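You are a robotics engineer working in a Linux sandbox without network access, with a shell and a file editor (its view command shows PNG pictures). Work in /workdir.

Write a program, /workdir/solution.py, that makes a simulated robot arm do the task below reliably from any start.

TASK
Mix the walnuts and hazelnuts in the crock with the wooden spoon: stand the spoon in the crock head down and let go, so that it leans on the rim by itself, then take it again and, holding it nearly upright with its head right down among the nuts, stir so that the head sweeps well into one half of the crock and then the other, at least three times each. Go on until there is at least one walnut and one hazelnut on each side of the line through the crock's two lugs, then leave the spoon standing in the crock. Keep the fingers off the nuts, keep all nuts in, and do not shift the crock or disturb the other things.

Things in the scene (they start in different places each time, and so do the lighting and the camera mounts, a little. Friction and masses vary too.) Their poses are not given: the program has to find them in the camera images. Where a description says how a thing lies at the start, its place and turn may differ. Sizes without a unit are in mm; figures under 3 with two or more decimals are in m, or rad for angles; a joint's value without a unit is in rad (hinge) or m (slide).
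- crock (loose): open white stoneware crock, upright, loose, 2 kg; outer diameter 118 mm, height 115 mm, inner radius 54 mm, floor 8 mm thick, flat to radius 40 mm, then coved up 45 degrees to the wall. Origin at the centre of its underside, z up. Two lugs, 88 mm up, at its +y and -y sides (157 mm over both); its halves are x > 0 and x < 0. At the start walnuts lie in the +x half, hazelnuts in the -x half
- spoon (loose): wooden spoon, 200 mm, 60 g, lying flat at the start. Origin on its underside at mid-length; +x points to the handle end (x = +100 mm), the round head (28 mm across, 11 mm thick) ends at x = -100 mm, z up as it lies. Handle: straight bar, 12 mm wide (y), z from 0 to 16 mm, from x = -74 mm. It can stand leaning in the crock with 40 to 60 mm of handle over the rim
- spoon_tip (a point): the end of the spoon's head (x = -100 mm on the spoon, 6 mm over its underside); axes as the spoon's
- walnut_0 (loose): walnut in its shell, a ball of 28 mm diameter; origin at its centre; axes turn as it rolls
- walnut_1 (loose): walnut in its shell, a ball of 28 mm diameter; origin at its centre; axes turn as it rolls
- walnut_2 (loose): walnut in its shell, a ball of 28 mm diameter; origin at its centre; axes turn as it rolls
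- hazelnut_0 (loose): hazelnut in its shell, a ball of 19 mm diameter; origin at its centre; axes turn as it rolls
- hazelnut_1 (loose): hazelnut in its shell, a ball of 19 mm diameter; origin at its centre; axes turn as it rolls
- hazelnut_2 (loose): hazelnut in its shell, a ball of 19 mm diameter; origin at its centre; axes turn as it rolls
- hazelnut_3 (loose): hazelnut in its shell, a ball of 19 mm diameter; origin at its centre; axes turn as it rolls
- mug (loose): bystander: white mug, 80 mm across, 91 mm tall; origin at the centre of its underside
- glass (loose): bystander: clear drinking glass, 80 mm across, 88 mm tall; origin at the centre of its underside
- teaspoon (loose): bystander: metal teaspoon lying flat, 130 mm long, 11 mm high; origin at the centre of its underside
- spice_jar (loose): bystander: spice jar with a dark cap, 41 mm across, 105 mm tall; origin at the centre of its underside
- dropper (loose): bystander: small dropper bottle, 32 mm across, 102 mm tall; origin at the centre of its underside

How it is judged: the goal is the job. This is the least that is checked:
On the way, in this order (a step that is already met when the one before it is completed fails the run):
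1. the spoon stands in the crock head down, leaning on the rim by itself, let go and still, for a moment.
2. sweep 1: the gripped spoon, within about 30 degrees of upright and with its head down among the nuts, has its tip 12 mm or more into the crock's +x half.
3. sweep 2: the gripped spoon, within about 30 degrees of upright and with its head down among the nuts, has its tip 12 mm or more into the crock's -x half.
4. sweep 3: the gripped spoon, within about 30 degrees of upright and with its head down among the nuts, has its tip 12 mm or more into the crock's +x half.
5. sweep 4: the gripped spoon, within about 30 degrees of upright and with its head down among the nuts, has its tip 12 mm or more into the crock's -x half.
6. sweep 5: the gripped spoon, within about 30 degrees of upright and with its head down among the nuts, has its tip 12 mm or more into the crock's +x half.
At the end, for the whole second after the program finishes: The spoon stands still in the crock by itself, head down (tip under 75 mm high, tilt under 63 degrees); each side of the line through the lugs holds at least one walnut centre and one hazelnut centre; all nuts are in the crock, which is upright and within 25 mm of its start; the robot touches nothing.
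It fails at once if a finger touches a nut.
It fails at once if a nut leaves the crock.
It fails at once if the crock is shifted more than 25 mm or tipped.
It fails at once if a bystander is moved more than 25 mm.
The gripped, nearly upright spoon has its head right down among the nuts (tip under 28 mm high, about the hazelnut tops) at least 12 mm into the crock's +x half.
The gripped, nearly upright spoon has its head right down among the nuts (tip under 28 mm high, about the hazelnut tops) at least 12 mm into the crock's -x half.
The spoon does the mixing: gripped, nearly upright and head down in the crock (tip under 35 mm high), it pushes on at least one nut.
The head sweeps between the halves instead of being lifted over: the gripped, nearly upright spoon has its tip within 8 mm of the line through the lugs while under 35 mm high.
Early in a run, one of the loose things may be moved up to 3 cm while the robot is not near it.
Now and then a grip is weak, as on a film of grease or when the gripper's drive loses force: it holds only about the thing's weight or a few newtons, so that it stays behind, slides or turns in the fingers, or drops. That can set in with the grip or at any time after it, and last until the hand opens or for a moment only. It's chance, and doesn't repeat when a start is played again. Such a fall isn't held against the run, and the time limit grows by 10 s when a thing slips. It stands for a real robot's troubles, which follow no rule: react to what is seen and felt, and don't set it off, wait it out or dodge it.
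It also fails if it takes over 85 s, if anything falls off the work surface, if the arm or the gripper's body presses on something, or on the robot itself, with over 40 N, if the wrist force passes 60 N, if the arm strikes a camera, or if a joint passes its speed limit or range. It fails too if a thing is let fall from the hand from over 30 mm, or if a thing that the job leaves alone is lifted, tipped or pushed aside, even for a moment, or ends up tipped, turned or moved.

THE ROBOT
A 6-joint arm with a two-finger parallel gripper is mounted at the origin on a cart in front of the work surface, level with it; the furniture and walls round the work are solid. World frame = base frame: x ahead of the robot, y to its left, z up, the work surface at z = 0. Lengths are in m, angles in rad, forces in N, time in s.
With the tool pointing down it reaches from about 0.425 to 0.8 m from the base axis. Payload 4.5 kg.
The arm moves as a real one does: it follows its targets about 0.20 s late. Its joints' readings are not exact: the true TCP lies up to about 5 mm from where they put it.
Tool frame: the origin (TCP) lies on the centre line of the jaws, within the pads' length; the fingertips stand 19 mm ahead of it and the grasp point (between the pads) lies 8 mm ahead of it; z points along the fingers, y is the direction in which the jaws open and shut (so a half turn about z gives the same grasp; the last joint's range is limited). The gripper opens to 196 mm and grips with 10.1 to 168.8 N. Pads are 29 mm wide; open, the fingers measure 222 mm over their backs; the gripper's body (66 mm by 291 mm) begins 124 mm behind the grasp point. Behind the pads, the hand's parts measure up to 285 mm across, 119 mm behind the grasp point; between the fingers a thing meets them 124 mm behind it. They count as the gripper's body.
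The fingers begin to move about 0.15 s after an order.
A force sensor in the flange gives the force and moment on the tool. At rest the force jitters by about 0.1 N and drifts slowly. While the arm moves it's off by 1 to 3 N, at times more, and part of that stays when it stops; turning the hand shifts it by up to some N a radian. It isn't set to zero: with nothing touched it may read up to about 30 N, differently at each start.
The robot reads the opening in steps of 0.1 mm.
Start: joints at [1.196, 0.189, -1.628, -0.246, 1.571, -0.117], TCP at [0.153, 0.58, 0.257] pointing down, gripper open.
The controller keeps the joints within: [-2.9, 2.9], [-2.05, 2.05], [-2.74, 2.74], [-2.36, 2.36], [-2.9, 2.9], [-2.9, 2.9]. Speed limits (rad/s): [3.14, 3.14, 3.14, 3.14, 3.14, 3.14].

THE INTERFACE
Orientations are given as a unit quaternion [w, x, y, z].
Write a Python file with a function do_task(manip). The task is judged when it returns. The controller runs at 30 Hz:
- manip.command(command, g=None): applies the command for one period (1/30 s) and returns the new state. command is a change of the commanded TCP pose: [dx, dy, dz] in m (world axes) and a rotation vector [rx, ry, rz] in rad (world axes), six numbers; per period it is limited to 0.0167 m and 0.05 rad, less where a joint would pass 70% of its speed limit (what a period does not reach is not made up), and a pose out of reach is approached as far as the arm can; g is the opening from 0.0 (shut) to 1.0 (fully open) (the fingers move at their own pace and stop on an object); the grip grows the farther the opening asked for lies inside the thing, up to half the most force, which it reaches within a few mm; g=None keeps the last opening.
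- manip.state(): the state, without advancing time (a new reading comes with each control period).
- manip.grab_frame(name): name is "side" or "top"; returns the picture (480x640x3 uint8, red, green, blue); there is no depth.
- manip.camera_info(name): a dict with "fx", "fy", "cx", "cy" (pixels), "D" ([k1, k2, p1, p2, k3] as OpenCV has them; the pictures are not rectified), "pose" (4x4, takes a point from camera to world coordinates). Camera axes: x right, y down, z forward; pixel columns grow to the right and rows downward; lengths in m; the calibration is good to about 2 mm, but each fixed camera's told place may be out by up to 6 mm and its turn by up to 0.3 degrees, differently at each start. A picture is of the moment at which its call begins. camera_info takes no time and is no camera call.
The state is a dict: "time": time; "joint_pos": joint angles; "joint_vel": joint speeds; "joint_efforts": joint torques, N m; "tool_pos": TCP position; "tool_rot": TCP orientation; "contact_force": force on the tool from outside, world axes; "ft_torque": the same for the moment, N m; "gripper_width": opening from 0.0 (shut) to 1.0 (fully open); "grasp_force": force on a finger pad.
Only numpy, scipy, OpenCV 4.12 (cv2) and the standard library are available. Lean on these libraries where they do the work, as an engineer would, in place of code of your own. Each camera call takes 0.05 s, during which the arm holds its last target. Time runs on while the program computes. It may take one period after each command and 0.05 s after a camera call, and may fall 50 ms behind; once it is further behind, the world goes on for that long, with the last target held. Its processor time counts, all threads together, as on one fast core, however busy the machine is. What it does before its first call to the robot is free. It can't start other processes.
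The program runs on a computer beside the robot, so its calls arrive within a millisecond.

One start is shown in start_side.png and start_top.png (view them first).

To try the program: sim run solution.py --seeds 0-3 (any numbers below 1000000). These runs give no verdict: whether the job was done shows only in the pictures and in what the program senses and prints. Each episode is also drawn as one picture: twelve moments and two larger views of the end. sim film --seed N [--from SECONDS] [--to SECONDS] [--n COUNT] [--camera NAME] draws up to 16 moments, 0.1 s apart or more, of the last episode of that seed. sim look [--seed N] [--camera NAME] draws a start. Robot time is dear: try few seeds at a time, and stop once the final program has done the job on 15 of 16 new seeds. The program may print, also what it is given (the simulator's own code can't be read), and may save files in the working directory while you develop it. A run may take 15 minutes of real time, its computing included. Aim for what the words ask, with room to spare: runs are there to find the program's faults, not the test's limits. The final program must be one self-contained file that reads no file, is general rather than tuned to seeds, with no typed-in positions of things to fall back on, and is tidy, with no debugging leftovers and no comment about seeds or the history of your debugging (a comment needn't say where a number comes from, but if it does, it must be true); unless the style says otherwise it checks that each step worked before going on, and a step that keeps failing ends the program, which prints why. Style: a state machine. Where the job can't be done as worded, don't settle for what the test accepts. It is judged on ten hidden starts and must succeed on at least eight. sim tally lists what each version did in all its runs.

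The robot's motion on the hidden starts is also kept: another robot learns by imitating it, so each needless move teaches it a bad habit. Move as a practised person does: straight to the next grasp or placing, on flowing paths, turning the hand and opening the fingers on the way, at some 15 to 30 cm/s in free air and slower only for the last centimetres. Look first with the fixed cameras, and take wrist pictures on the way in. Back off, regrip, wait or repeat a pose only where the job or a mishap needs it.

View /workdir/start_side.png

View /workdir/start_top.png

```bash
cd /workdir; ls -la; sim --help; sim run --help; sim look --help; sim film --help; nproc; python3 -V
```

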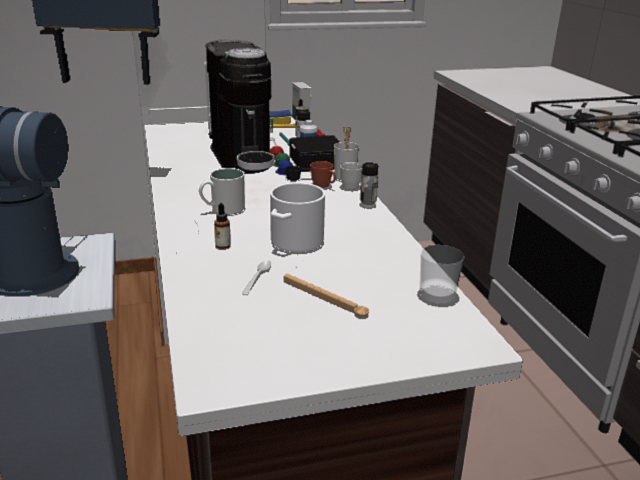

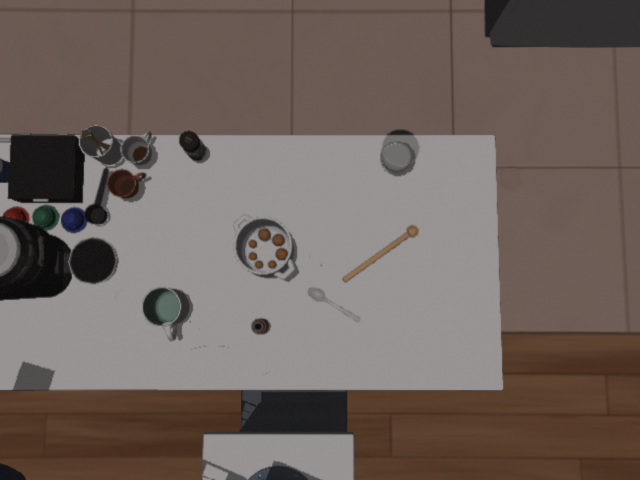

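```text
total 696
drwxr-xr-x  3 agent agent   4096 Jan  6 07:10 .
drwxr-xr-x 23 root  root    4096 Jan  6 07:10 ..
drwxr-xr-x  2 agent agent   4096 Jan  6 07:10 pics
-rw-r--r--  1 agent agent 395990 Jan  1  1970 start_side.png
-rw-r--r--  1 agent agent 301331 Jan  1  1970 start_top.png
usage: sim [-h] {run,look,film,tally} ...

positional arguments:
  {run,look,film,tally}

options:
  -h, --help            show this help message and exit
usage: sim run [-h] [--seeds SEEDS] [--film] program

positional arguments:
  program

options:
  -h, --help     show this help message and exit
  --seeds SEEDS
  --film
usage: sim look [-h] [--seed SEED] [--camera CAMERA]

options:
  -h, --help       show this help message and exit
  --seed SEED
  --camera CAMERA
usage: sim film [-h] [--seed SEED] [--from START] [--to STOP] [--n N]
                [--camera CAMERA]

options:
  -h, --help       show this help message and exit
  --seed SEED
  --from START
  --to STOP
  --n N
  --camera CAMERA
4
Python 3.13.15
```

```bash
cd /workdir; mkdir -p dev data; cat > dev/probe.py <<'E'
import numpy as np, cv2, pickle, time, os
def do_task(manip):
    s=manip.state(); print(s)
    d={'state':s}
    for n in ('top','side'):
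        d[n]=manip.grab_frame(n); d[n+'_info']=manip.camera_info(n); print(d[n+'_info'])
    d['top2']=manip.grab_frame('top')
    k=len(os.listdir('/workdir/data'))
    pickle.dump(d,open('/workdir/data/s%d_%d.pkl'%(k,os.getpid()),'wb'))
E
time sim run dev/probe.py --seeds 0-1; ls data pics; sim look --seed 2; sim tally
```

```text
seed 0: ran (1.45 s)
  peaks (forces smoothed over 0.04 s; joint_speed as a share of its limit): {'wrist_N': 0.04, 'joint_speed': 0.0}
  printed:
    {'time': 0.0, 'joint_pos': array([ 1.19598212,  0.18887055, -1.62797409, -0.2456096 ,  1.57080061,
           -0.11704644]), 'joint_vel': array([ 4.67277292e-04, -9.75163133e-04, -3.62437674e-04, -2.30154027e-05,
           -3.88712347e-04, -1.70195533e-04]), 'joint_efforts': array([ 4.26293556e-03, -4.30128249e+01,  3.13197328e+01, -8.20533283e+00,
           -4.67589651e-03,  2.63086754e-03]), 'tool_pos': array([0.15291833, 0.58006982, 0.25737277]), 'tool_rot': array([ 1.10841627e-04,  7.92124563e-01,  6.10359426e-01, -1.89307667e-04]), 'contact_force': array([ 2.75404386,  5.04999088, -8.44321534]), 'ft_torque': array([ 0.13075047, -0.16389008, -0.0548333 ]), 'grasp_force': 0.0, 'gripper_width': 0.9997760814249363}
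    {'fx': 627.601277585522, 'fy': 627.601277585522, 'cx': 317.7703992744154, 'cy': 244.0278983922976, 'D': array([0.03177414, 0.        , 0.        , 0.        , 0.        ]), 'pose': array([[ 0.00266281, -0.99443499,  0.10531836,  0.41673886],
           [-0.99999482, -0.00283826, -0.00151603, -0.07177252],
           [ 0.00180652, -0.10531378, -0.9944374 ,  1.35495536],
           [ 0.        ,  0.        ,  0.        ,  1.        ]])}
    {'fx': 653.167516183961, 'fy': 653.167516183961, 'cx': 320.77180067863515, 'cy': 236.79453186943795, 'D': array([0.03207001, 0.        , 0.        , 0.        , 0.        ]), 'pose': array([[ 0.96055081, -0.13887005,  0.24095071,  0.22202755],
           [-0.27729374, -0.41213701,  0.86790049, -1.23579407],
           [-0.02122068, -0.90047665, -0.43438634,  0.61776016],
           [ 0.        ,  0.        ,  0.        ,  1.        ]])}
seed 1: ran (1.45 s)
  peaks (forces smoothed over 0.04 s; joint_speed as a share of its limit): {'wrist_N': 0.04, 'joint_speed': 0.0}
  printed:
    {'time': 0.0, 'joint_pos': array([ 1.19600381,  0.18889043, -1.62800434, -0.24563119,  1.57080674,
           -0.11698907]), 'joint_vel': array([-4.33243082e-05, -6.15224615e-04, -2.53535155e-04,  2.53558004e-04,
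            1.03213253e-03,  4.74066429e-04]), 'joint_efforts': array([ 5.70969096e-03, -4.30215734e+01,  3.13230348e+01, -8.20434205e+00,
            2.69644700e-03,  6.17502258e-03]), 'tool_pos': array([0.15290221, 0.58006914, 0.25734988]), 'tool_rot': array([ 1.15550393e-04,  7.92135450e-01,  6.10345291e-01, -2.03118502e-04]), 'contact_force': array([ 0.68481469, -4.98776   , -2.18187728]), 'ft_torque': array([-0.0513962 ,  0.01930081, -0.05211386]), 'grasp_force': 0.0, 'gripper_width': 0.9997760814249363}
    {'fx': 627.601277585522, 'fy': 627.601277585522, 'cx': 317.7703992744154, 'cy': 244.0278983922976, 'D': array([0.03177414, 0.        , 0.        , 0.        , 0.        ]), 'pose': array([[-0.01925945, -0.99654402,  0.0808028 ,  0.41651509],
           [-0.99980191,  0.01879031, -0.00656246, -0.08246311],
           [ 0.00502147, -0.08091319, -0.9967085 ,  1.35047161],
           [ 0.        ,  0.        ,  0.        ,  1.        ]])}
    {'fx': 653.167516183961, 'fy': 653.167516183961, 'cx': 320.77180067863515, 'cy': 236.79453186943795, 'D': array([0.03207001, 0.        , 0.        , 0.        , 0.        ]), 'pose': array([[ 0.96488755, -0.13034633,  0.22803912,  0.23960986],
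           [-0.26248089, -0.44614215,  0.85560561, -1.23080247],
           [-0.00978719, -0.88541912, -0.46469043,  0.64096272],
           [ 0.        ,  0.        ,  0.        ,  1.        ]])}
2 run
data:
s0_864.pkl
s1_863.pkl

pics:
picture: /workdir/pics/look_1.png
version 1, dev/probe.py: 2 runs, on seeds 0-1; peak wrist force 0 N, highest fall 0 mm, largest shift of a thing to be left alone 0 mm
The program as it stands hasn't run.

real	0m5.198s
user	0m0.022s
sys	0m0.004s
```

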